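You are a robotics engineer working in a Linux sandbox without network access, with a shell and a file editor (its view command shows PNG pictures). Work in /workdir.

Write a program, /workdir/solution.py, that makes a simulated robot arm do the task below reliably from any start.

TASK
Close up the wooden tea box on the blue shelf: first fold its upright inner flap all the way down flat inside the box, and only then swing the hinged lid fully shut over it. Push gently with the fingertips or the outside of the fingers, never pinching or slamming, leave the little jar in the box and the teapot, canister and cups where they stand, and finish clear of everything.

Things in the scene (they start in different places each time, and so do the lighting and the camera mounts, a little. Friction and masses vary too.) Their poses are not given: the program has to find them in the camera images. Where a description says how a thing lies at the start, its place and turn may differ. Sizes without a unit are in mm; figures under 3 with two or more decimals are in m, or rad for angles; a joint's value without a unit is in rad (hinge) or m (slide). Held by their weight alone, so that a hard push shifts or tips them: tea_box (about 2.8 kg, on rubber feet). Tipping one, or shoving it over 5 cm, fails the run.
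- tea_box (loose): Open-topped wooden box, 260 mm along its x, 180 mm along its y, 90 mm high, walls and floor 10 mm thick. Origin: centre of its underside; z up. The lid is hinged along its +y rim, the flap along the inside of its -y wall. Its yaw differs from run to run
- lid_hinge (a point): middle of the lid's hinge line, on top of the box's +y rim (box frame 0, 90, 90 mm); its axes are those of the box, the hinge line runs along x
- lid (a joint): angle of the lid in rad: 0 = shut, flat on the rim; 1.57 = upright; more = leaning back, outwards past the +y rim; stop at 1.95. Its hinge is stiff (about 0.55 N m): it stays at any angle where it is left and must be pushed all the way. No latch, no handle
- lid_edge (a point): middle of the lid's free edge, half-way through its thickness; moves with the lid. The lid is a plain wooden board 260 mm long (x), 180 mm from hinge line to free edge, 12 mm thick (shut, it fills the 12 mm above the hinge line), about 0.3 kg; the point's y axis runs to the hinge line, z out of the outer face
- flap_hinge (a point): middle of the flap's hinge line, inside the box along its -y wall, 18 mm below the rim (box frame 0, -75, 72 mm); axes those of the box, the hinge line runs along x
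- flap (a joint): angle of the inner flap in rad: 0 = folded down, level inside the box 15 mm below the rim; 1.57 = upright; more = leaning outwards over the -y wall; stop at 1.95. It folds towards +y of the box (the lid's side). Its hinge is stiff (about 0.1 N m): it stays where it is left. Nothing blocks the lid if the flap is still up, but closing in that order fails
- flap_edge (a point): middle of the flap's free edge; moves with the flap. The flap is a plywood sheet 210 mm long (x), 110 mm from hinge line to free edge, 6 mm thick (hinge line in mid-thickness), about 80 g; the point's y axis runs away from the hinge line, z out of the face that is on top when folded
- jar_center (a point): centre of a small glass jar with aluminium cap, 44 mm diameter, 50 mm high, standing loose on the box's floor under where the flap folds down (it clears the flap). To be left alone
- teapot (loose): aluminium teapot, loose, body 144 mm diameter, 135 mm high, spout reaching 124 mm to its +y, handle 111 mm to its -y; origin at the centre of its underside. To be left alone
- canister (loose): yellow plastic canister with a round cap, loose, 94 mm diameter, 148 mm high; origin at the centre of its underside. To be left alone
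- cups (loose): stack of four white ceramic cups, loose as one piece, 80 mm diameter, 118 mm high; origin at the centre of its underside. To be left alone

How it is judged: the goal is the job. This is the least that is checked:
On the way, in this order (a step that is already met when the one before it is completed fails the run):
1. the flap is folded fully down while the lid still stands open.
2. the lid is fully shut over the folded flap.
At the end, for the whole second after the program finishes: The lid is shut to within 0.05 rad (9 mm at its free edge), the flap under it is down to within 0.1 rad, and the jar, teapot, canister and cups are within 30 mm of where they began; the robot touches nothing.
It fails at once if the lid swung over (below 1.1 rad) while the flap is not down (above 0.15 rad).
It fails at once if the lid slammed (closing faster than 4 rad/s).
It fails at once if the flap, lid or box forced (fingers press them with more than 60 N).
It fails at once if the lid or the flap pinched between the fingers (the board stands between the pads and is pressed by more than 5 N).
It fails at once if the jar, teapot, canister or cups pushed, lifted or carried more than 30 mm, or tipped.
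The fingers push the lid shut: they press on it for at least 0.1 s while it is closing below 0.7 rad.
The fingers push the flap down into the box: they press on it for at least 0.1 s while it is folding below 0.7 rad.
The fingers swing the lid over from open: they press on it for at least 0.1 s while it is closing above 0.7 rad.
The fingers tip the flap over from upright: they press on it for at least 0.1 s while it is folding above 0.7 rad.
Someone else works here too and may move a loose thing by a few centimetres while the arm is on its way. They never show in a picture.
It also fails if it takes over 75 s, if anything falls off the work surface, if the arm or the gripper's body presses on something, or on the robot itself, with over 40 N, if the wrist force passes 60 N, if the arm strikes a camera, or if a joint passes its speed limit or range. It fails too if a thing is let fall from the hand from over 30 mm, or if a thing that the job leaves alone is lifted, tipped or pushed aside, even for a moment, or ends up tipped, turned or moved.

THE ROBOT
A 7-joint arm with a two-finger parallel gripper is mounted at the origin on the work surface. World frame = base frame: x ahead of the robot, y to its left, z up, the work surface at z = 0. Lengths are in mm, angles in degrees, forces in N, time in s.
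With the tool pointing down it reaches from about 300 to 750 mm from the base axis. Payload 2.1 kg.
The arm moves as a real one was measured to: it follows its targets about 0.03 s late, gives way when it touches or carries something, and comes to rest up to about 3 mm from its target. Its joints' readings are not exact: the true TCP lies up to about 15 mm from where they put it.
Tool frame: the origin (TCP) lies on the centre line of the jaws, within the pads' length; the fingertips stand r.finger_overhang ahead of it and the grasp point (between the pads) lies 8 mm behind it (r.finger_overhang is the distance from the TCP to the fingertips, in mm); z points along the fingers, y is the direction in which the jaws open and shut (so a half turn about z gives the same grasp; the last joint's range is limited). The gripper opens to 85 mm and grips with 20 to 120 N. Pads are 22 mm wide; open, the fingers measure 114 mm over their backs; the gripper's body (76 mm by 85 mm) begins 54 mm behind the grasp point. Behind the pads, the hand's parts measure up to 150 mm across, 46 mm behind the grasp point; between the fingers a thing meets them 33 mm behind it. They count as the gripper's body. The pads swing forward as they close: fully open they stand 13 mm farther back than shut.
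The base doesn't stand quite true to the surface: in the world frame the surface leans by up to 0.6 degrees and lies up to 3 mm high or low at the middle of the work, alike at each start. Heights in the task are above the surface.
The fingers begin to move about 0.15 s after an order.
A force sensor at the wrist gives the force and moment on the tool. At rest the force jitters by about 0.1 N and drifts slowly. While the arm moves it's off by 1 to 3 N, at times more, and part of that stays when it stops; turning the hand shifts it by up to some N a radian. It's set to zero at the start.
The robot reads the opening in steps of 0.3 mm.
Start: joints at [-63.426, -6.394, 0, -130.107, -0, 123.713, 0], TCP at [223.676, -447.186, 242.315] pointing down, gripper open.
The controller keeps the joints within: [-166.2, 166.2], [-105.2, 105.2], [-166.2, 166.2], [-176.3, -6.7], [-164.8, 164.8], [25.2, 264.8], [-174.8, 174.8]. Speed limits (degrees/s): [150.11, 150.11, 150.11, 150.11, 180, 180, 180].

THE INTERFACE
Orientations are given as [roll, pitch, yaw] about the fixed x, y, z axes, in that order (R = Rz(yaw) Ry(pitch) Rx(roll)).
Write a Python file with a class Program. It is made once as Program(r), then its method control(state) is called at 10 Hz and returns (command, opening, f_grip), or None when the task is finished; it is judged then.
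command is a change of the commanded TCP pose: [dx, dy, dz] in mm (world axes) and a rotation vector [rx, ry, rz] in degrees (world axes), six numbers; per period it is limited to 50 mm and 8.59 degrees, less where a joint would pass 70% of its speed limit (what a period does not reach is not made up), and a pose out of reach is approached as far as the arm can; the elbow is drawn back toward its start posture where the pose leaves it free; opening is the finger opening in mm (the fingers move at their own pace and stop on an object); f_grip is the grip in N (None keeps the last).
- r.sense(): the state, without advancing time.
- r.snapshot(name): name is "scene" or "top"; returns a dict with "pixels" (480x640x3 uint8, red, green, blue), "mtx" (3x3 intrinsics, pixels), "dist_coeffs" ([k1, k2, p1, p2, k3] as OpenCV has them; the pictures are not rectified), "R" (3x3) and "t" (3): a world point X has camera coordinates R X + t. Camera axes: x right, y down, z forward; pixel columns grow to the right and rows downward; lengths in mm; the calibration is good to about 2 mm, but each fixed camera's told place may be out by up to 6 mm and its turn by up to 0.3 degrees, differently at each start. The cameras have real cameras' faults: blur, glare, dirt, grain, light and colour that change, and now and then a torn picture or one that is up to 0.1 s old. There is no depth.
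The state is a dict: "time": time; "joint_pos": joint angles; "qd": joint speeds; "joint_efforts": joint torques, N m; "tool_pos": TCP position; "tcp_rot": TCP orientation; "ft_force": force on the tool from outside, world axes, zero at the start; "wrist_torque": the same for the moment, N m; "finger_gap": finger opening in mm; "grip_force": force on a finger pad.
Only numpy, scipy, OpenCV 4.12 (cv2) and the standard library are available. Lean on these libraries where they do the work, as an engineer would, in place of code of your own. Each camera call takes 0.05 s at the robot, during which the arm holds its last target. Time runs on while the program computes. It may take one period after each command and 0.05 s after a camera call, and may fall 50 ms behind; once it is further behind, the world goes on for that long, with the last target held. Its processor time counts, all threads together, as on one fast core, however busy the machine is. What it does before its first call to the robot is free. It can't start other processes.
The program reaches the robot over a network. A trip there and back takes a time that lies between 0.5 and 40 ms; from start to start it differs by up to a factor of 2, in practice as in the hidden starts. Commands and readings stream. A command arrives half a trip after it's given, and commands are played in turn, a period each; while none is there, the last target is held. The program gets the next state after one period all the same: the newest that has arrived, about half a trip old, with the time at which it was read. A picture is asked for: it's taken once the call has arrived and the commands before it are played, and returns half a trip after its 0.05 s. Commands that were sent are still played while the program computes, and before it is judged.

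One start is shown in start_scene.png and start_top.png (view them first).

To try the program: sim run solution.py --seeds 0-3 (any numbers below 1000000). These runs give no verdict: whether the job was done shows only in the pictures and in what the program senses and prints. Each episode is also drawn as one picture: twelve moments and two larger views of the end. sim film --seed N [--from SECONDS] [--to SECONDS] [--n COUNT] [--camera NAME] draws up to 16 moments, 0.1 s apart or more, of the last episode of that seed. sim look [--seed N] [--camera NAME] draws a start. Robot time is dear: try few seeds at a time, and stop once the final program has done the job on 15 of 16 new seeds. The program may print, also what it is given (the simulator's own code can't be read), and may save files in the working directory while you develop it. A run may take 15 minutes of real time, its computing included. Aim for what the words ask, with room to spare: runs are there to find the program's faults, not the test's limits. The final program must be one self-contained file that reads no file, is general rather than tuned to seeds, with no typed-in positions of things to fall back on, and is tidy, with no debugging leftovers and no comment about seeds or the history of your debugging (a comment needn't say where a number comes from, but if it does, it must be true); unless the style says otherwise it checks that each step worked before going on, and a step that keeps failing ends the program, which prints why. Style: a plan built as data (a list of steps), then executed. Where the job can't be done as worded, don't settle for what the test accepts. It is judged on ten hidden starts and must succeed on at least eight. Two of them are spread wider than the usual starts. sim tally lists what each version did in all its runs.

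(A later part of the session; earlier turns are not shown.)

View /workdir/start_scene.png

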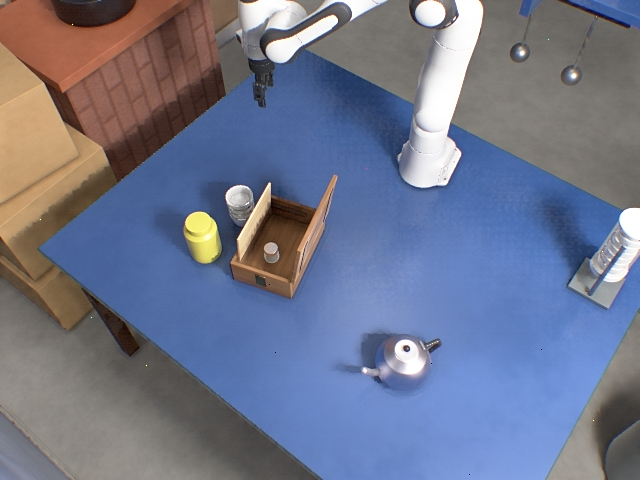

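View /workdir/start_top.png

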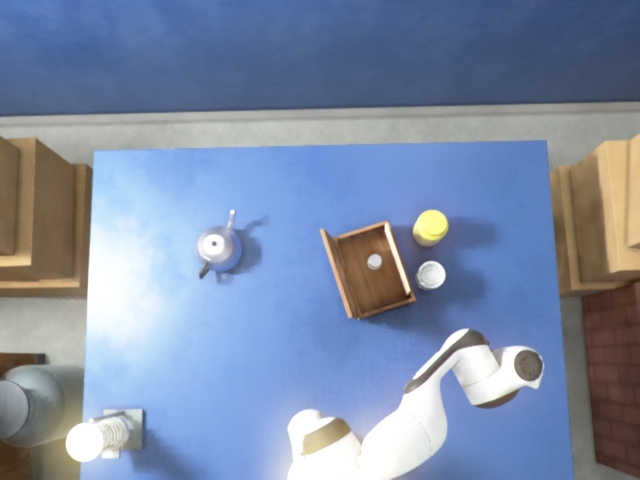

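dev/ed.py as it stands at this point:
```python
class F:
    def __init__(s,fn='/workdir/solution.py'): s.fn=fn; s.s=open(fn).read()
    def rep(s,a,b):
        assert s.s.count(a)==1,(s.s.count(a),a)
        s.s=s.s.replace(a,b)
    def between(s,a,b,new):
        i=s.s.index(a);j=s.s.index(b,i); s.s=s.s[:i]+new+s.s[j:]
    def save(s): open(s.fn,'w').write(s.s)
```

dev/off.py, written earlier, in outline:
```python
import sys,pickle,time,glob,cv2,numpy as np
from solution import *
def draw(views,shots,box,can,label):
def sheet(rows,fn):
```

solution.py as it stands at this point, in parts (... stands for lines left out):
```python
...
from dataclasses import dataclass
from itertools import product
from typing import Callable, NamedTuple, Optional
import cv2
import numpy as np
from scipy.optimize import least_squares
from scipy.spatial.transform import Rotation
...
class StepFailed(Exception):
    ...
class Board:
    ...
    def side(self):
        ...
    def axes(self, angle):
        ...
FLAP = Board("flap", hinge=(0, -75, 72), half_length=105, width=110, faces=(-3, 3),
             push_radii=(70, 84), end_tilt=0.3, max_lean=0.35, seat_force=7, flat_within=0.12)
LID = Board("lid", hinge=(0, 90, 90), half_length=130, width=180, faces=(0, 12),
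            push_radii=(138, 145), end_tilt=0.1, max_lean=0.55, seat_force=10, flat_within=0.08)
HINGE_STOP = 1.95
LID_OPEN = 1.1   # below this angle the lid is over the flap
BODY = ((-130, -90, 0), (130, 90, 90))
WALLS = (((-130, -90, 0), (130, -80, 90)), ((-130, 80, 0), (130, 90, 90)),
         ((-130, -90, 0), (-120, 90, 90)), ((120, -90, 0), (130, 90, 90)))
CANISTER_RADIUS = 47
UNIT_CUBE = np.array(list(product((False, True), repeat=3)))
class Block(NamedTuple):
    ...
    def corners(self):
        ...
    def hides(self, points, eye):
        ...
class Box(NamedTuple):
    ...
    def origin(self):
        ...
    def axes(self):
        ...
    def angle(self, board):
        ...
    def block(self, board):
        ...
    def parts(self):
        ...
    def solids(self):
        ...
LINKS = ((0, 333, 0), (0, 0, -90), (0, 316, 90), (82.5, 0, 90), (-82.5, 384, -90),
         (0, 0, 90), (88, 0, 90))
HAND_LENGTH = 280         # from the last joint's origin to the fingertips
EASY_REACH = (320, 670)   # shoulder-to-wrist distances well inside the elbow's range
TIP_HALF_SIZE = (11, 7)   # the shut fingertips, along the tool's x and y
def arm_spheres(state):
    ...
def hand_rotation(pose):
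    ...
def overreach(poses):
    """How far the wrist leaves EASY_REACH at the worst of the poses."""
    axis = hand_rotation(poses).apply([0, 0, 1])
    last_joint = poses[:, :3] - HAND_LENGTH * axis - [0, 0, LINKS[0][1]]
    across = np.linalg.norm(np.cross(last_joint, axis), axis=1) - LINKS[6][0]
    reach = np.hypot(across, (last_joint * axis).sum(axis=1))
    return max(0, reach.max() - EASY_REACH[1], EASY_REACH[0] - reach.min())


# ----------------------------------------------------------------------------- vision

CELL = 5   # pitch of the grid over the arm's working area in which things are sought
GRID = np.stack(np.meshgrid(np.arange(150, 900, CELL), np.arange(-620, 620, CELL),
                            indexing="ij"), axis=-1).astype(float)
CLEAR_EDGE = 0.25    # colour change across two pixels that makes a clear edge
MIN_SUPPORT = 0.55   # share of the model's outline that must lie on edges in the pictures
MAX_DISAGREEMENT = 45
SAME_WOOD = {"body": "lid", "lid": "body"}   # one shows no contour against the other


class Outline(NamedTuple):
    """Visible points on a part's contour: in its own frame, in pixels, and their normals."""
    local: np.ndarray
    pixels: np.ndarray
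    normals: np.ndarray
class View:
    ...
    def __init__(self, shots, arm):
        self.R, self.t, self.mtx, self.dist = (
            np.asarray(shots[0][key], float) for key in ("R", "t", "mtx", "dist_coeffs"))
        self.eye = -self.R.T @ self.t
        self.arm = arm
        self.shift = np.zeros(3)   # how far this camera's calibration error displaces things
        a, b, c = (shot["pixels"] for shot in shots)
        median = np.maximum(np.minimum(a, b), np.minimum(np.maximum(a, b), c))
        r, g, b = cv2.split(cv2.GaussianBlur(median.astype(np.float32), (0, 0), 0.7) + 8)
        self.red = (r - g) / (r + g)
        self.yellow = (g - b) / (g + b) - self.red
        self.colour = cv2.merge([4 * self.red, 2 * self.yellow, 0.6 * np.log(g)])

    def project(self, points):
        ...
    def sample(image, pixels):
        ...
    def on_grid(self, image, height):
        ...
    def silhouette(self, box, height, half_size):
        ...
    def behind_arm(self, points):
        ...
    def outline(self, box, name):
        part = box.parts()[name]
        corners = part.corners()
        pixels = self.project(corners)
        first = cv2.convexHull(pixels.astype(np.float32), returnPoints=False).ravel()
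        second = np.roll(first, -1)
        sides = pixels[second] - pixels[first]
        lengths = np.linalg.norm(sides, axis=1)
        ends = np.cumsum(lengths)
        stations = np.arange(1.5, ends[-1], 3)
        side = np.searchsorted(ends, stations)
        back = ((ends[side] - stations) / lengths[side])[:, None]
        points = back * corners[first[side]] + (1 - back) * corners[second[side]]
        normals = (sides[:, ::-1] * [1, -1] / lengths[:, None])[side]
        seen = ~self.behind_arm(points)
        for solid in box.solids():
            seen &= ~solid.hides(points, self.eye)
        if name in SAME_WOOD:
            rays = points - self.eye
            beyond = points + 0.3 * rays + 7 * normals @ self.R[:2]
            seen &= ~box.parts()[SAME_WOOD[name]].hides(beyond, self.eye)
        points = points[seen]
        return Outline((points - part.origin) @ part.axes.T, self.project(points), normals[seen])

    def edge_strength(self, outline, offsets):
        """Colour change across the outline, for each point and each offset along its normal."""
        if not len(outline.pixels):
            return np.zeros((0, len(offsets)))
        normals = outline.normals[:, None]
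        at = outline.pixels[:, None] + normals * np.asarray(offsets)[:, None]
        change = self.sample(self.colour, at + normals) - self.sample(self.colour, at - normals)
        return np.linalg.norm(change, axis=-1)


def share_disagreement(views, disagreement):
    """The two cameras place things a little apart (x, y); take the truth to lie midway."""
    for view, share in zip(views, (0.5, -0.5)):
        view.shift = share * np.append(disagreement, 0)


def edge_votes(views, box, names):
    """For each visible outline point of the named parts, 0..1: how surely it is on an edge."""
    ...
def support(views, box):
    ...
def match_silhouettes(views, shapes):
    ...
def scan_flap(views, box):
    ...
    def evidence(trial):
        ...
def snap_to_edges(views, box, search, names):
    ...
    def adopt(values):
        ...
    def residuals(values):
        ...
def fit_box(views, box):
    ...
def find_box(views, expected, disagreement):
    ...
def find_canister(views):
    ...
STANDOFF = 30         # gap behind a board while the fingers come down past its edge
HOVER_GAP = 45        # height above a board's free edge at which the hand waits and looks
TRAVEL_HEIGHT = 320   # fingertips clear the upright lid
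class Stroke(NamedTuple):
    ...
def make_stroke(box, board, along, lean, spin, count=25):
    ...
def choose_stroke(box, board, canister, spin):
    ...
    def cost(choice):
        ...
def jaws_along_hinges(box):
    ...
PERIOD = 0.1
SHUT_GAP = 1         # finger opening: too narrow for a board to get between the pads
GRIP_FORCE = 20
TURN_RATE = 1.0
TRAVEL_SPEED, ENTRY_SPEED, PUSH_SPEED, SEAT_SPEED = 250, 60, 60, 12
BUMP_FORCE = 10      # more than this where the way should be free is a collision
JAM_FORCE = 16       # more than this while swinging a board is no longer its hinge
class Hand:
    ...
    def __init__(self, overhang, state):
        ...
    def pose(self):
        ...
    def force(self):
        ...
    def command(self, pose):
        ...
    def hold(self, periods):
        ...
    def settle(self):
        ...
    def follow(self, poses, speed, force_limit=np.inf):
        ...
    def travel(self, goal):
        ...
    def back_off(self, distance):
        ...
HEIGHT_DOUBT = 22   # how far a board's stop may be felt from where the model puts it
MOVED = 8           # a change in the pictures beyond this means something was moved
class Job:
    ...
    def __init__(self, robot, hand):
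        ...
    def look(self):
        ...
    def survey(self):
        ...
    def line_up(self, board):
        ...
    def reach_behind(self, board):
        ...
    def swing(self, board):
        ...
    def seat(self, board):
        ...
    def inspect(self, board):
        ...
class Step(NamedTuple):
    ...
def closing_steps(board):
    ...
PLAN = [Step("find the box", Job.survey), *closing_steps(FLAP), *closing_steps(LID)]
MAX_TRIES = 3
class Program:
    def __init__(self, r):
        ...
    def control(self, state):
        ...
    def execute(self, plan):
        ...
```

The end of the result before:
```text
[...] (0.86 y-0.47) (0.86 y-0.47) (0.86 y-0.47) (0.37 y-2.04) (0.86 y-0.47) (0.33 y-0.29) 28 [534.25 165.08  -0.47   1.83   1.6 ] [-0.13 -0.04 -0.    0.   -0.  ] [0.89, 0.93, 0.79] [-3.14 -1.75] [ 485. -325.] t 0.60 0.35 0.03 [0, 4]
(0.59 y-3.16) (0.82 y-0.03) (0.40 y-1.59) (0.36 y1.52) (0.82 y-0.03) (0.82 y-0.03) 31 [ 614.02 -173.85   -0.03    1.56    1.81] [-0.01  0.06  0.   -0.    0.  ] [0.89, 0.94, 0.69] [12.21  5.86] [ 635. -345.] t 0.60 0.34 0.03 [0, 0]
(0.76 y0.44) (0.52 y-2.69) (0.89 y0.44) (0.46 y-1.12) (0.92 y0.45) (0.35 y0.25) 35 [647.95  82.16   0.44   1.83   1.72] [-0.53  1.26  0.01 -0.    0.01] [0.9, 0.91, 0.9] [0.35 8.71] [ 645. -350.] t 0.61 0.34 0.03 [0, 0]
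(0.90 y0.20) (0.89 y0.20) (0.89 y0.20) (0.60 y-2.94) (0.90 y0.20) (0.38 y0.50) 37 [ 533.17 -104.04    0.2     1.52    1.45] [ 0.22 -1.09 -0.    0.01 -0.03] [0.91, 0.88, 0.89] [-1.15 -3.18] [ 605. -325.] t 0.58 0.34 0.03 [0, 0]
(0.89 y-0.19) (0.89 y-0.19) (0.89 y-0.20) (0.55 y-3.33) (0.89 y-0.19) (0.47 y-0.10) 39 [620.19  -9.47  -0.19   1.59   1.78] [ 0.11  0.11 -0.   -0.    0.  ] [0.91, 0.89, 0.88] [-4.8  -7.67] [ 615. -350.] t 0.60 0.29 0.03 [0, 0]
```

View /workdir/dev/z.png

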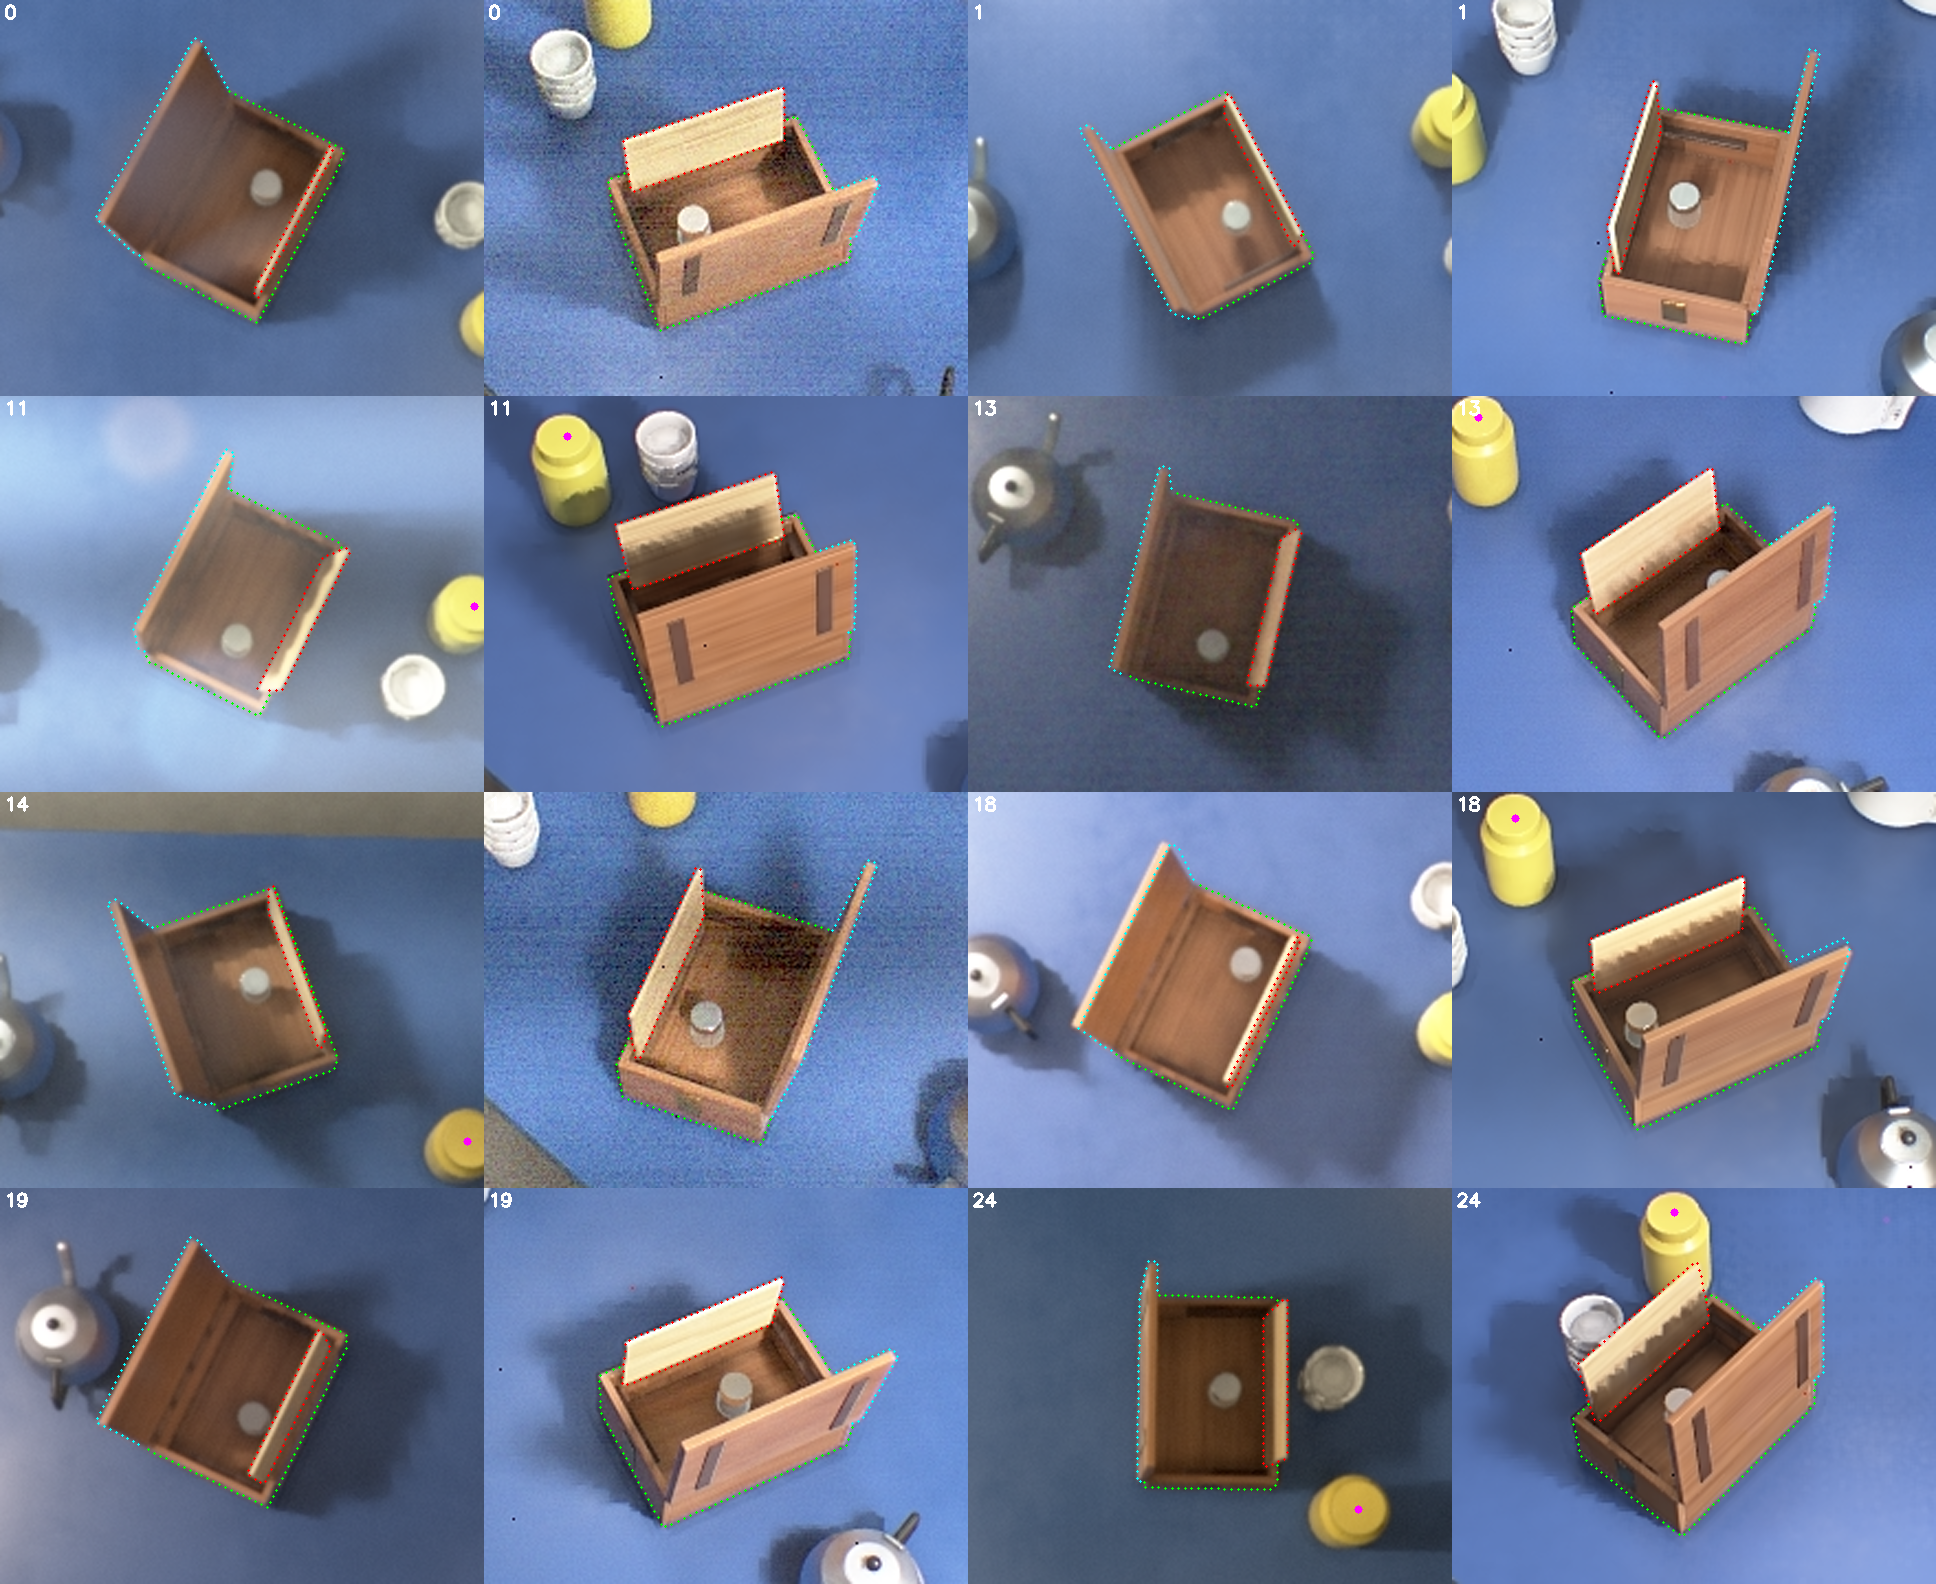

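```bash
cd /workdir; python3 - <<'E'
import sys;sys.path.insert(0,'dev')
from ed import F
f=F()
f.rep('''0.6 * np.log(g)])
''','''0.6 * np.log(g)])
        self.red_blue = cv2.merge([r, b])
''')
f.rep('''    local: np.ndarray
''','''    part: str
    local: np.ndarray
''')
f.rep('''        return Outline((points - part.origin) @ part.axes.T, self.project(points), normals[seen])''','''        local = (points - part.origin) @ part.axes.T
        return Outline(name, local, self.project(points), normals[seen])''')
f.between('''        """Colour change across the outline''','''        if not len(outline.pixels)''','''        """Colour change across the outline, for each point and each offset along its normal.

        The flap may stand against anything; the other parts must be less blue inside than out.
        """
''')
f.between("        change = self.sample(self.colour","\n\ndef share_dis",'''        image = self.colour if outline.part == "flap" else self.red_blue
        inner, outer = self.sample(image, at - normals), self.sample(image, at + normals)
        if outline.part == "flap":
            return np.linalg.norm(inner - outer, axis=-1)
        return np.maximum(3.5 * (inner - outer) @ [1, -1] / (inner + outer).sum(axis=-1), 0)
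''')
f.save()
E
OMP_NUM_THREADS=1 OPENBLAS_NUM_THREADS=1 python3 dev/off.py
cat > dev/tail.py <<'E'

# ---- development logging
import pickle as _pk, os as _os
np.set_printoptions(precision=2,suppress=True,linewidth=170)
_P=Program; _L={'looks':[],'trace':[],'step':''}; _shots=[]
_vi=View.__init__
def _v(self,shots,arm):
    _shots.append(shots); _vi(self,shots,arm)
View.__init__=_v
_sup=support;_q=[]
def support(v,b):
    q=_sup(v,b);_q.append(round(float(q),2));return q
_look=Job.look
def _lk(self):
    _shots.clear();_q.clear();rec=dict(st=self.hand.state,exp=None if self.box is None else tuple(self.box),dis=self.disagreement,step=_L['step'])
    try: yield from _look(self)
    finally:
        rec.update(top=_shots[0],scene=_shots[1]);_L['looks'].append(rec)
        print('  look t=%.1f'%rec['st']['time'],np.array(self.box),np.array(self.disagreement),self.canister,_q)
Job.look=_lk
_ms=make_stroke
def make_stroke(box,board,along,lean,spin,count=25):
    s=_ms(box,board,along,lean,spin,count)
    if count==25: print('  stroke',board.name,'along %.0f lean %.2f over %.0f'%(along,lean,overreach(np.vstack(s))),'entry',s.entry[:3].round())
    return s
def _wrap(st):
    def act(job,*a):
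        _L['step']=st.name;n=len(_L['trace']);t=job.hand.state['time']
        try: yield from st.action(job,*a)
        finally:
            tr=_L['trace'][n:]
            if tr:
                ex=' low %+.1f'%(min(x['pose'][2] for x in tr)-job.stroke.arc[-1,2]) if 'press' in st.name else ''
                print('%.1f-%.1f %s: maxF %.1f%s'%(t,job.hand.state['time'],st.name,max(np.linalg.norm(x['F']) for x in tr),ex))
    return st._replace(action=act)
PLAN=[_wrap(s) for s in PLAN]
class Program(_P):
    def control(self,state):
        self.hand.state=state
        _L['trace'].append(dict(t=state['time'],step=_L['step'],pose=self.hand.pose,target=self.hand.target,F=self.hand.force,q=state['joint_pos'],gap=state['finger_gap'],grip=state['grip_force']))
        c=super().control(state)
        if c is None:
            q=np.array([x['q'] for x in _L['trace']]);print('q',q.min(0).round(),q.max(0).round())
            fn='/workdir/data/run_%d.pkl'%abs(_L['looks'][0]['top'][0]['t'][0]*1e4);_pk.dump(_L,open(fn,'wb'));print('LOG',fn)
        return c
E
cat > dev/go.sh <<'E'
cd /workdir; cat solution.py dev/tail.py $2 > dev/logged.py
sim run dev/logged.py --seeds $1 > dev/out.txt 2>&1
awk '/^seed/{s=$2;sub(":","",s)} /LOG/{print "mv "$2" data/r"s".pkl"}' dev/out.txt | sh; grep -v LOG dev/out.txt
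E
time sh dev/go.sh 0; ls -t pics | head -3
```

```text
(0.90 y-0.49) (0.90 y-0.49) (0.90 y-0.49) (0.38 y1.07) (0.90 y-0.49) (0.90 y-0.48) 0 [597.12  -8.26  -0.49   1.76   1.59] [ 0.07  0.   -0.   -0.   -0.  ] [0.92, 0.86, 0.91] [14.66  0.61] [ 435. -355.] t 0.59 0.33 0.03 [0, 0]
(0.85 y0.45) (0.50 y-2.70) (0.85 y0.45) (0.53 y-2.69) (0.84 y0.45) (0.70 y0.40) 1 [562.01   8.8    0.45   1.64   1.61] [-0.28  0.74 -0.   -0.    0.01] [0.9, 0.92, 0.75] [-10.09   7.1 ] [ 665. -325.] t 0.59 0.29 0.03 [0, 0]
(0.78 y-0.47) (0.77 y-0.47) (0.77 y-0.47) (0.41 y2.67) (0.78 y-0.47) (0.66 y-0.46) 11 [603.58 -89.27  -0.47   1.56   1.78] [ 0.15  0.21 -0.   -0.    0.  ] [0.8, 0.83, 0.73] [-5.39  2.35] [ 580. -395.] t 0.58 0.28 0.03 [0, 0]
(0.86 y-0.24) (0.86 y-0.24) (0.49 y2.90) (0.86 y-0.24) (0.86 y-0.24) (0.86 y-0.24) 13 [477.76  62.71  -0.24   1.52   1.76] [ 0.12  0.25  0.   -0.    0.  ] [0.83, 0.85, 0.9] [6.32 0.38] [ 450. -320.] t 0.57 0.33 0.03 [0, 0]
(0.84 y0.36) (0.55 y-2.78) (0.73 y0.34) (0.84 y0.36) (0.84 y0.36) (0.71 y0.33) 14 [685.71  26.66   0.36   1.75   1.57] [ 0.09  0.04 -0.   -0.   -0.  ] [0.84, 0.85, 0.83] [-3.42 -3.21] [ 480. -275.] t 0.58 0.35 0.03 [0, 0]
(0.85 y-0.42) (0.85 y-0.42) (0.52 y2.72) (0.49 y2.71) (0.86 y-0.42) (0.85 y-0.43) 18 [514.26  35.28  -0.42   1.7    1.56] [-0.06 -0.06  0.   -0.   -0.  ] [0.88, 0.81, 0.85] [-3.98 -2.96] [ 475. -300.] t 0.56 0.33 0.03 [0, 0]
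(0.82 y-0.44) (0.82 y-0.44) (0.82 y-0.44) (0.16 y-1.50) (0.82 y-0.44) (0.25 y-0.17) 19 [532.73 164.5   -0.44   1.69   1.49] [-0.04  0.04 -0.   -0.   -0.  ] [0.77, 0.88, 0.84] [8.72 6.18] [ 655. -325.] t 0.56 0.32 0.03 [0, 1]
(0.85 y0.01) (0.60 y-3.13) (0.80 y0.01) (0.60 y3.16) (0.85 y0.01) (0.85 y0.01) 24 [ 586.58 -129.97    0.01    1.54    1.69] [ 0.2   0.23 -0.   -0.    0.  ] [0.93, 0.91, 0.74] [-6.23  9.88] [ 420. -320.] t 0.58 0.34 0.03 [0, 0]
(0.80 y-0.13) (0.80 y-0.13) (0.57 y-3.27) (0.80 y-0.13) (0.80 y-0.13) (0.80 y-0.13) 25 [ 536.24 -200.78   -0.13    1.78    1.4 ] [ 0.03 -0.18 -0.   -0.   -0.  ] [0.81, 0.86, 0.77] [-0.22  1.49] [ 620. -385.] t 0.58 0.33 0.03 [0, 0]
(0.84 y-0.47) (0.84 y-0.47) (0.84 y-0.47) (0.35 y-2.05) (0.84 y-0.47) (0.35 y-0.33) 28 [533.72 164.11  -0.47   1.83   1.59] [ 0.02 -0.07  0.   -0.   -0.  ] [0.87, 0.88, 0.79] [-3.26 -1.19] [ 485. -325.] t 0.57 0.33 0.03 [0, 4]
(0.47 y-3.17) (0.74 y-0.03) (0.30 y-1.59) (0.26 y1.51) (0.74 y-0.03) (0.74 y-0.03) 31 [ 613.71 -174.84   -0.03    1.57    1.8 ] [ 0.59  0.12 -0.    0.    0.  ] [0.76, 0.81, 0.69] [12.54  5.52] [ 635. -345.] t 0.57 0.34 0.03 [0, 0]
(0.86 y0.44) (0.46 y-2.70) (0.86 y0.44) (0.41 y-1.13) (0.86 y0.44) (0.34 y0.36) 35 [647.09  82.98   0.44   1.83   1.72] [-0.01  0.07  0.   -0.    0.  ] [0.82, 0.84, 0.92] [1.3  9.34] [ 645. -350.] t 0.57 0.34 0.03 [0, 0]
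(0.88 y0.20) (0.88 y0.20) (0.88 y0.20) (0.56 y-2.94) (0.88 y0.20) (0.34 y0.49) 37 [ 533.34 -105.63    0.2     1.54    1.42] [ 0.04  0.    0.   -0.   -0.  ] [0.92, 0.74, 0.92] [-0.54 -2.68] [ 605. -325.] t 0.57 0.33 0.03 [0, 0]
(0.82 y-0.19) (0.82 y-0.19) (0.82 y-0.20) (0.45 y-3.34) (0.82 y-0.19) (0.65 y-0.18) 39 [619.95 -10.12  -0.19   1.59   1.78] [ 0.04  0.21 -0.   -0.   -0.  ] [0.8, 0.77, 0.88] [-4.79 -7.64] [ 615. -350.] t 0.57 0.28 0.03 [0, 0]
seed 0: ran (31.69 s, 2.14 s of it while the program computed)
  peaks (forces smoothed over 0.04 s; joint_speed as a share of its limit): {'wrist_N': 10.34, 'joint_speed': 0.4}
  printed:
      look t=0.0 [597.19  -8.26  -0.49   1.76   1.59] [14.62  0.52] [ 435. -355.] [0.9, 0.9, 0.9, 0.38]
    0.0-1.1 find the box: maxF 0.1
      stroke flap along 0 lean 0.00 over 0 entry [ 541. -115.  156.]
      look t=4.7 [597.57  -7.75  -0.49   1.75   1.6 ] [14.81  1.36] [ 435. -355.] [0.83, 0.83]
    1.1-5.5 line up behind the flap: maxF 5.3
    5.5-7.0 reach down behind the flap: maxF 1.0
    7.0-9.7 swing the flap over: maxF 2.0
    9.7-12.0 press the flap home: maxF 8.1 low +2.9
      look t=14.3 [596.87  -9.02  -0.49   1.76   0.06] [14.36 -0.28] [ 435. -355.] [0.86, 0.86]
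    12.0-15.2 stand clear and inspect the flap: maxF 3.0
      stroke lid along -47 lean -0.18 over 0 entry [635. 164. 228.]
      look t=17.6 [596.7   -8.83  -0.49   1.76   0.05] [14.33  0.03] [ 435. -355.] [0.85, 0.85]
    15.2-18.4 line up behind the lid: maxF 1.6
    18.4-20.2 reach down behind the lid: maxF 1.1
    20.2-25.1 swing the lid over: maxF 5.5
    25.1-27.6 press the lid home: maxF 10.1 low +2.8
      look t=29.6 [597.24  -9.    -0.49  -0.     0.05] [14.13 -0.91] [ 435. -355.] [0.85, 0.48]
    27.6-30.4 stand clear and inspect the lid: maxF 3.7
    The flap is down and the lid is shut.
    q [ -63.  -20.  -10. -137.  -26.   88.  -96.] [ 24.  29.  19. -71.  25. 150.   0.]
seed 0 drawn, picture: /workdir/pics/film_15_0.png
1 run
film_15_0.png
look_32.png
look_31.png

real	0m27.359s
user	0m0.035s
sys	0m0.003s
```

View /workdir/pics/film_15_0.png

```bash
cd /workdir; cat > dev/rep.py <<'E'
import sys;sys.path.insert(0,'/workdir/dev')
from off import *
rows=[]
for s in sys.argv[1:]:
    L=pickle.load(open(f'data/r{s}.pkl','rb'))
    for d in L['looks'][1:]:
        views=[View(d[n],arm_spheres(d['st'])) for n in('top','scene')]
        f=find_box(views,Box(*d['exp']) if d['exp'] else None,d['dis'])
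        box=f[0] if f else Box(*d['exp'])
        rows.append(draw(views,[d[n][0]['pixels'] for n in('top','scene')],box,find_canister(views),'%s %s l%.2f f%.2f'%(s,'' if f else 'FAIL',box.lid,box.flap)))
sheet(rows,'dev/z.png')
E
python3 dev/rep.py 0
cat > dev/tr.py <<'E'
import sys,pickle,numpy as np
np.set_printoptions(precision=1,suppress=True,linewidth=170)
L=pickle.load(open(f'data/r{sys.argv[1]}.pkl','rb'))
for x in L['trace']:
    if any(k in x['step'] for k in sys.argv[2:]): print('%.1f'%x['t'],x['step'][:14],x['pose'][:3],(x['target']-x['pose'])[:3],x['F'],round(x['gap'],1),round(x['grip'],1))
E
python3 dev/tr.py 0 press "up behind the flap"
```

View /workdir/dev/z.png

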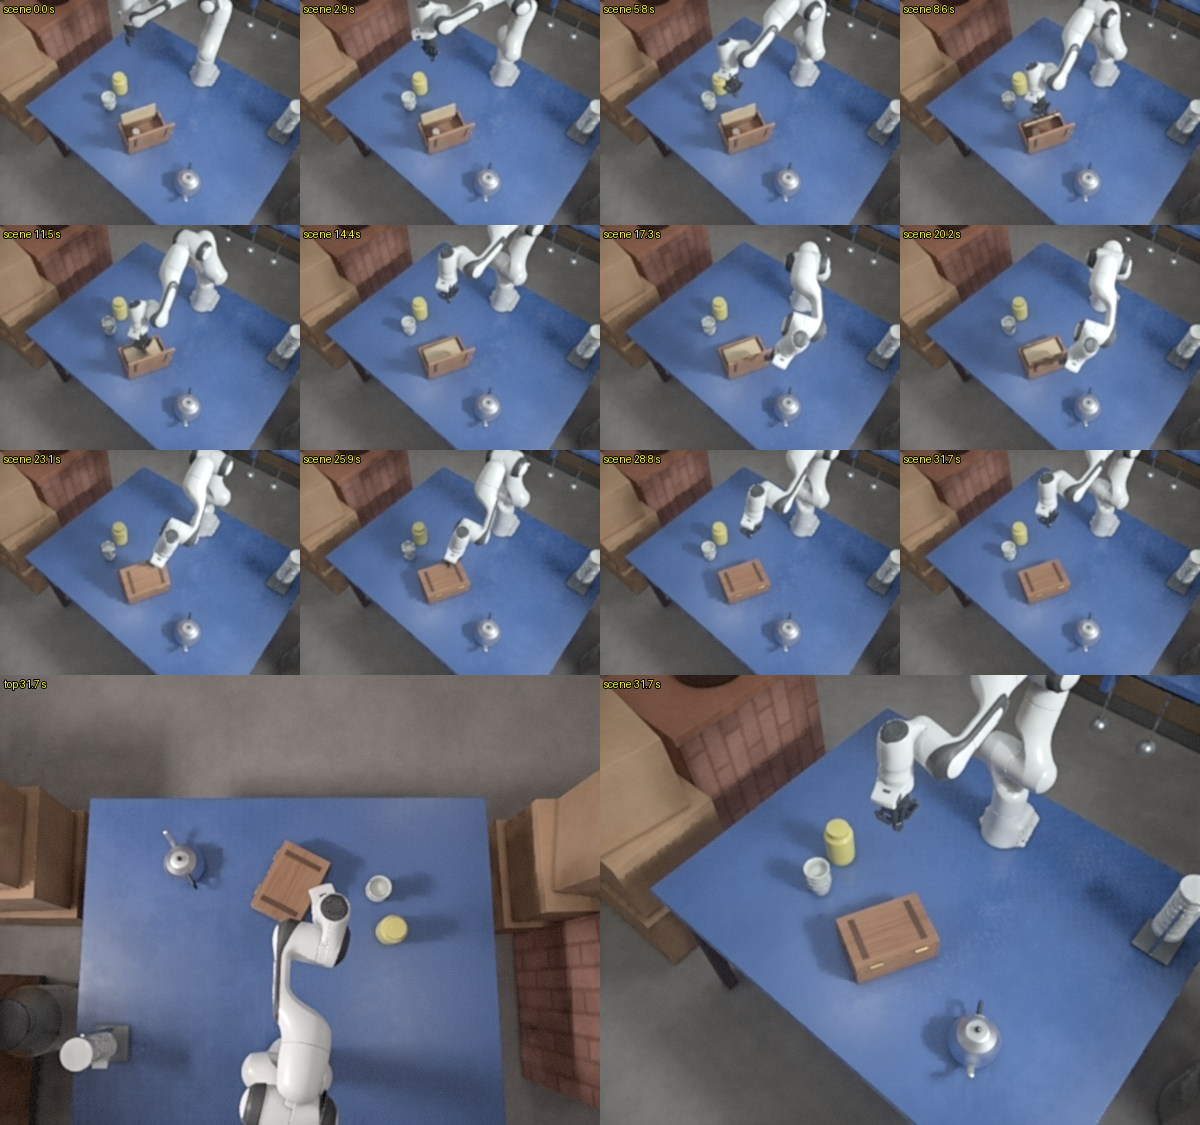

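```text
1.2 line up behind [ 223.7 -447.3  231.5] [-0.3  0.7  3.3] [ 0.   0.1 -0.7] 80.9 0.0
1.3 line up behind [ 224.2 -448.3  236.8] [-0.8  1.6  6.3] [-0.5  0.  -1. ] 67.5 0.0
1.4 line up behind [ 224.2 -448.3  248.6] [-0.8  1.6  6.9] [ 0.3  0.8 -1. ] 52.9 0.0
1.5 line up behind [ 224.1 -448.1  265. ] [-0.7  1.5  7.3] [ 0.   0.2 -0.4] 37.5 0.0
1.6 line up behind [ 224.2 -447.8  284.1] [0.1 2.1 8.8] [-0.2  0.4 -0.6] 21.6 0.0
1.7 line up behind [ 228.  -443.7  305.4] [5.5 7.3 7.8] [-2.  -1.5 -0.3] 5.9 0.0
1.8 line up behind [ 241.7 -429.6  321.8] [ 5.5  7.2 -2.3] [-2.3 -0.1  2.3] 1.1 0.0
1.9 line up behind [ 258.2 -412.7  323.6] [ 2.8  4.4 -3.6] [0.1 0.5 0.8] 1.1 0.0
2.0 line up behind [ 271.4 -399.2  318.7] [3.3 4.9 1.3] [-0.9 -0.1 -1. ] 1.1 0.0
2.1 line up behind [ 284.6 -387.5  318.2] [3.9 7.1 1.8] [-1.7 -0.7 -0.5] 1.1 0.0
2.2 line up behind [ 298.6 -372.9  320.1] [ 3.6  6.5 -0.1] [-2.2 -0.   0. ] 1.1 0.0
2.3 line up behind [ 312.6 -357.8  320.5] [ 3.4  5.4 -0.5] [-0.9  1.   0.5] 1.1 0.0
2.4 line up behind [ 326.3 -344.2  319.6] [3.5 5.9 0.4] [-2.3 -0.6 -0.6] 1.1 0.0
2.5 line up behind [ 339.8 -330.6  319.5] [3.7 6.2 0.5] [-2.5 -0.8 -0.4] 1.1 0.0
2.6 line up behind [ 353.5 -316.2  319.7] [3.7 5.8 0.3] [-2.3 -0.6  0.1] 1.1 0.0
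2.7 line up behind [ 366.8 -301.5  320.1] [ 4.2  5.1 -0.1] [-2.4 -0.8 -0.6] 1.1 0.0
2.8 line up behind [ 379.5 -286.7  320.2] [ 5.3  4.4 -0.2] [-1.8 -0.7 -1.2] 1.1 0.0
2.9 line up behind [ 393.1 -272.9  320.2] [ 5.4  4.5 -0.2] [-2.5 -1.8  0.1] 1.1 0.0
3.0 line up behind [ 407.1 -259.1  320. ] [5.1 4.7 0. ] [-2.8 -2.   0.2] 1.1 0.0
3.1 line up behind [ 420.9 -245.1  319.9] [5.1 4.7 0.1] [-2.3 -0.6  0.3] 1.1 0.0
3.2 line up behind [ 434.5 -231.1  320. ] [ 5.2  4.7 -0. ] [-3.  -2.2 -0.6] 1.1 0.0
3.3 line up behind [ 448.2 -217.1  320.1] [ 5.3  4.7 -0.1] [-2.5 -2.2 -0.5] 1.1 0.0
3.4 line up behind [ 462.  -203.2  320. ] [ 5.3  4.8 -0. ] [-3.  -2.3 -0.7] 1.1 0.0
3.5 line up behind [ 475.7 -189.2  320. ] [5.3 4.8 0. ] [-2.9 -1.6 -0.7] 1.1 0.0
3.6 line up behind [ 489.4 -175.3  320. ] [5.3 4.9 0. ] [-2.9 -2.7 -0.5] 1.1 0.0
3.7 line up behind [ 503.1 -161.3  319.8] [ 5.4  4.9 -0.6] [-2.8 -2.9 -0.2] 1.1 0.0
3.8 line up behind [ 516.7 -147.2  316.6] [ 5.6  4.8 -5.5] [-2.7 -3.2  1.5] 1.1 0.0
3.9 line up behind [ 527.9 -135.8  302.5] [  1.9   1.  -13.1] [-1.1 -2.1  1.8] 1.1 0.0
4.0 line up behind [ 531.7 -133.1  275.5] [-1.3 -1.  -6.9] [-2.3 -1.8 -0.6] 1.1 0.0
4.1 line up behind [ 530.4 -136.1  252.9] [ 0.   2.  -0.9] [-2.4 -4.  -2.4] 1.1 0.0
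4.2 line up behind [ 529.8 -136.5  242.1] [ 0.6  2.4 -2.5] [-2.7 -3.8 -0.9] 1.1 0.0
4.3 line up behind [ 530.1 -134.8  234.9] [ 0.3  0.7 -3.7] [-2.5 -2.5 -0.4] 1.1 0.0
4.4 line up behind [ 530.3 -134.7  227.9] [ 0.1  0.6 -0.9] [-3.1 -2.5 -1.3] 1.1 0.0
4.5 line up behind [ 530.4 -135.7  225.2] [-0.   1.6  1.8] [-2.2 -3.1 -1.1] 1.1 0.0
4.6 line up behind [ 531.  -136.   226.4] [-0.6  1.9  0.7] [-2.4 -3.  -0.4] 1.1 0.0
4.7 line up behind [ 531.3 -135.6  226.8] [-0.9  1.5  0.3] [-2.9 -2.9 -0.7] 1.1 0.0
5.5 line up behind [ 531.2 -135.8  226.7] [0.1 0.2 0. ] [ 0.1 -0.1  0.1] 1.1 0.0
9.8 press the flap [593.3 -13.1  94.8] [ 1.1 -0.5 -1.2] [0.3 0.3 1. ] 1.1 0.3
9.9 press the flap [593.2 -13.1  94.7] [ 1.2 -0.4 -2.2] [0.5 0.4 1.6] 1.1 0.4
10.0 press the flap [593.3 -13.1  93.7] [ 1.2 -0.4 -2.4] [0.2 0.5 1.3] 1.1 0.5
10.1 press the flap [593.4 -13.   92.1] [ 1.1 -0.4 -1.9] [0.9 0.8 1.2] 1.1 0.5
10.2 press the flap [593.4 -12.9  90.8] [ 1.1 -0.4 -1.8] [0.5 0.6 1.1] 1.1 0.5
10.3 press the flap [593.5 -12.8  89.8] [ 1.1 -0.4 -2. ] [0.7 0.4 1.3] 1.1 0.5
10.4 press the flap [593.5 -12.7  88.7] [ 1.  -0.5 -2.1] [0.7 0.8 1.5] 1.1 0.5
10.5 press the flap [593.6 -12.6  87.5] [ 1.  -0.5 -2. ] [0.7 0.8 1.2] 1.1 0.5
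10.6 press the flap [593.6 -12.5  86.2] [ 1.  -0.5 -1.9] [0.9 0.6 1.3] 1.1 0.5
10.7 press the flap [593.7 -12.4  85.1] [ 1.  -0.5 -2. ] [0.9 0.6 1.7] 1.1 0.5
10.8 press the flap [593.8 -12.3  84. ] [ 1.  -0.6 -2. ] [0.8 0.5 1.4] 1.1 0.5
10.9 press the flap [593.8 -12.2  82.8] [ 1.  -0.6 -2. ] [1.1 0.7 1.1] 1.1 0.5
11.0 press the flap [593.9 -12.2  81.6] [ 0.9 -0.6 -1.9] [1.  0.5 1.3] 1.1 0.7
11.1 press the flap [594.  -12.2  81.3] [ 0.8 -0.5 -2.9] [-1.3  0.3  4.2] 1.1 2.2
11.2 press the flap [594.  -12.1  81.2] [ 0.9 -0.5 -3.9] [-1.5  0.2  5.8] 1.1 3.0
11.3 press the flap [594.  -12.1  81.1] [ 0.9 -0.5 -5. ] [-1.9 -0.   7.9] 1.1 4.0
11.4 press the flap [594.  -12.2  81.2] [ 0.4 -1.1 -2.7] [-2.3  0.6  6.9] 1.1 3.5
11.5 press the flap [594.2 -12.5  81.8] [-0.4 -2.1  1.5] [ 0.2  0.5 -0.4] 1.1 0.0
11.6 press the flap [594.7 -14.8  85.4] [-1.9 -1.8  5. ] [ 0.2 -0.1 -0.9] 1.1 0.0
11.7 press the flap [593.9 -17.6  95.1] [-2.5 -1.6  4.9] [ 0.6 -0.5 -0.3] 1.1 0.0
11.8 press the flap [592.2 -20.  106.7] [-1.9 -1.2  0.4] [-0.  -0.5  1. ] 1.1 0.0
11.9 press the flap [590.6 -21.4 112.9] [-1.  -1.1 -1. ] [ 0.8 -0.1  1. ] 1.1 0.0
12.0 press the flap [590.1 -22.  114.2] [-0.8 -1.1  0.2] [ 0.4 -0.2 -0.2] 1.1 0.0
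25.1 press the lid  [534.7 -26.7 124.2] [-0.3 -0.5 -1.1] [1.3 0.7 1.5] 1.1 0.8
25.2 press the lid  [534.7 -26.8 124.1] [-0.4 -0.6 -2.1] [1.5 0.5 1.7] 1.1 0.8
25.4 press the lid  [534.6 -27.  123.1] [-0.4 -0.5 -2.4] [1.2 0.8 1.7] 1.1 0.8
25.4 press the lid  [534.4 -27.3 121.5] [-0.3 -0.4 -1.9] [1.5 0.6 1.6] 1.1 0.8
25.6 press the lid  [534.3 -27.5 120.2] [-0.3 -0.3 -1.8] [1.3 0.3 1.8] 1.1 0.8
25.6 press the lid  [534.3 -27.6 119.2] [-0.3 -0.3 -2. ] [1.4 0.4 1.8] 1.1 0.8
25.8 press the lid  [534.2 -27.8 118.1] [-0.3 -0.3 -2.1] [1.2 0.5 2.3] 1.1 0.8
25.9 press the lid  [534.1 -28.  116.8] [-0.3 -0.3 -2. ] [1.3 0.3 1.9] 1.1 0.8
25.9 press the lid  [534.  -28.2 115.6] [-0.3 -0.2 -2. ] [1.5 0.3 2.1] 1.1 0.8
26.1 press the lid  [533.9 -28.3 114.5] [-0.3 -0.2 -2. ] [1.3 0.3 2.1] 1.1 0.8
26.1 press the lid  [533.9 -28.5 113.3] [-0.3 -0.2 -2. ] [1.4 0.  1.7] 1.1 0.8
26.2 press the lid  [533.8 -28.6 112.1] [-0.3 -0.2 -2. ] [1.3 0.2 1.8] 1.1 0.8
26.4 press the lid  [533.7 -28.8 110.9] [-0.4 -0.2 -2. ] [1.4 0.1 1.6] 1.1 0.8
26.4 press the lid  [533.7 -28.9 109.7] [-0.4 -0.3 -2. ] [1.3 0.1 1.7] 1.1 0.8
26.6 press the lid  [533.6 -29.  108.6] [-0.4 -0.3 -2.1] [1.4 0.4 1.6] 1.1 0.8
26.6 press the lid  [533.7 -29.1 107.5] [-0.6 -0.4 -2.2] [0.3 0.7 4.6] 1.1 2.5
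26.8 press the lid  [533.7 -29.1 107.4] [-0.6 -0.5 -3.3] [-0.2  0.7  5.7] 1.1 2.9
26.9 press the lid  [533.7 -29.1 107.3] [-0.6 -0.5 -4.3] [-1.1  0.7  8.2] 1.1 4.1
26.9 press the lid  [533.7 -29.1 107.2] [-0.6 -0.5 -5.4] [-1.5  0.6 10. ] 1.1 5.0
27.1 press the lid  [533.7 -29.1 107.2] [-0.9 -0.1 -3. ] [-1.5  0.1  9.1] 1.1 4.6
27.1 press the lid  [533.7 -29.  107.9] [-1.5  0.6  1.2] [ 1.1 -0.8  0.9] 1.1 0.5
27.2 press the lid  [532.7 -28.  110.6] [-1.3  0.9  5.9] [ 0.4 -0.5 -1.7] 1.1 0.0
27.4 press the lid  [532.1 -26.  120.1] [-1.9  0.7  6.1] [ 0.4  0.2 -0.9] 1.1 0.0
27.4 press the lid  [530.6 -24.6 132.1] [-1.2  0.5  1.5] [0.4 0.1 1.1] 1.1 0.0
27.6 press the lid  [529.1 -23.6 138.5] [-0.4  0.4 -0.1] [0.3 0.2 0.4] 1.1 0.0
27.6 press the lid  [528.6 -22.8 139.8] [-0.2  0.1  1.1] [ 0.1 -0.1 -0.2] 1.1 0.0
```

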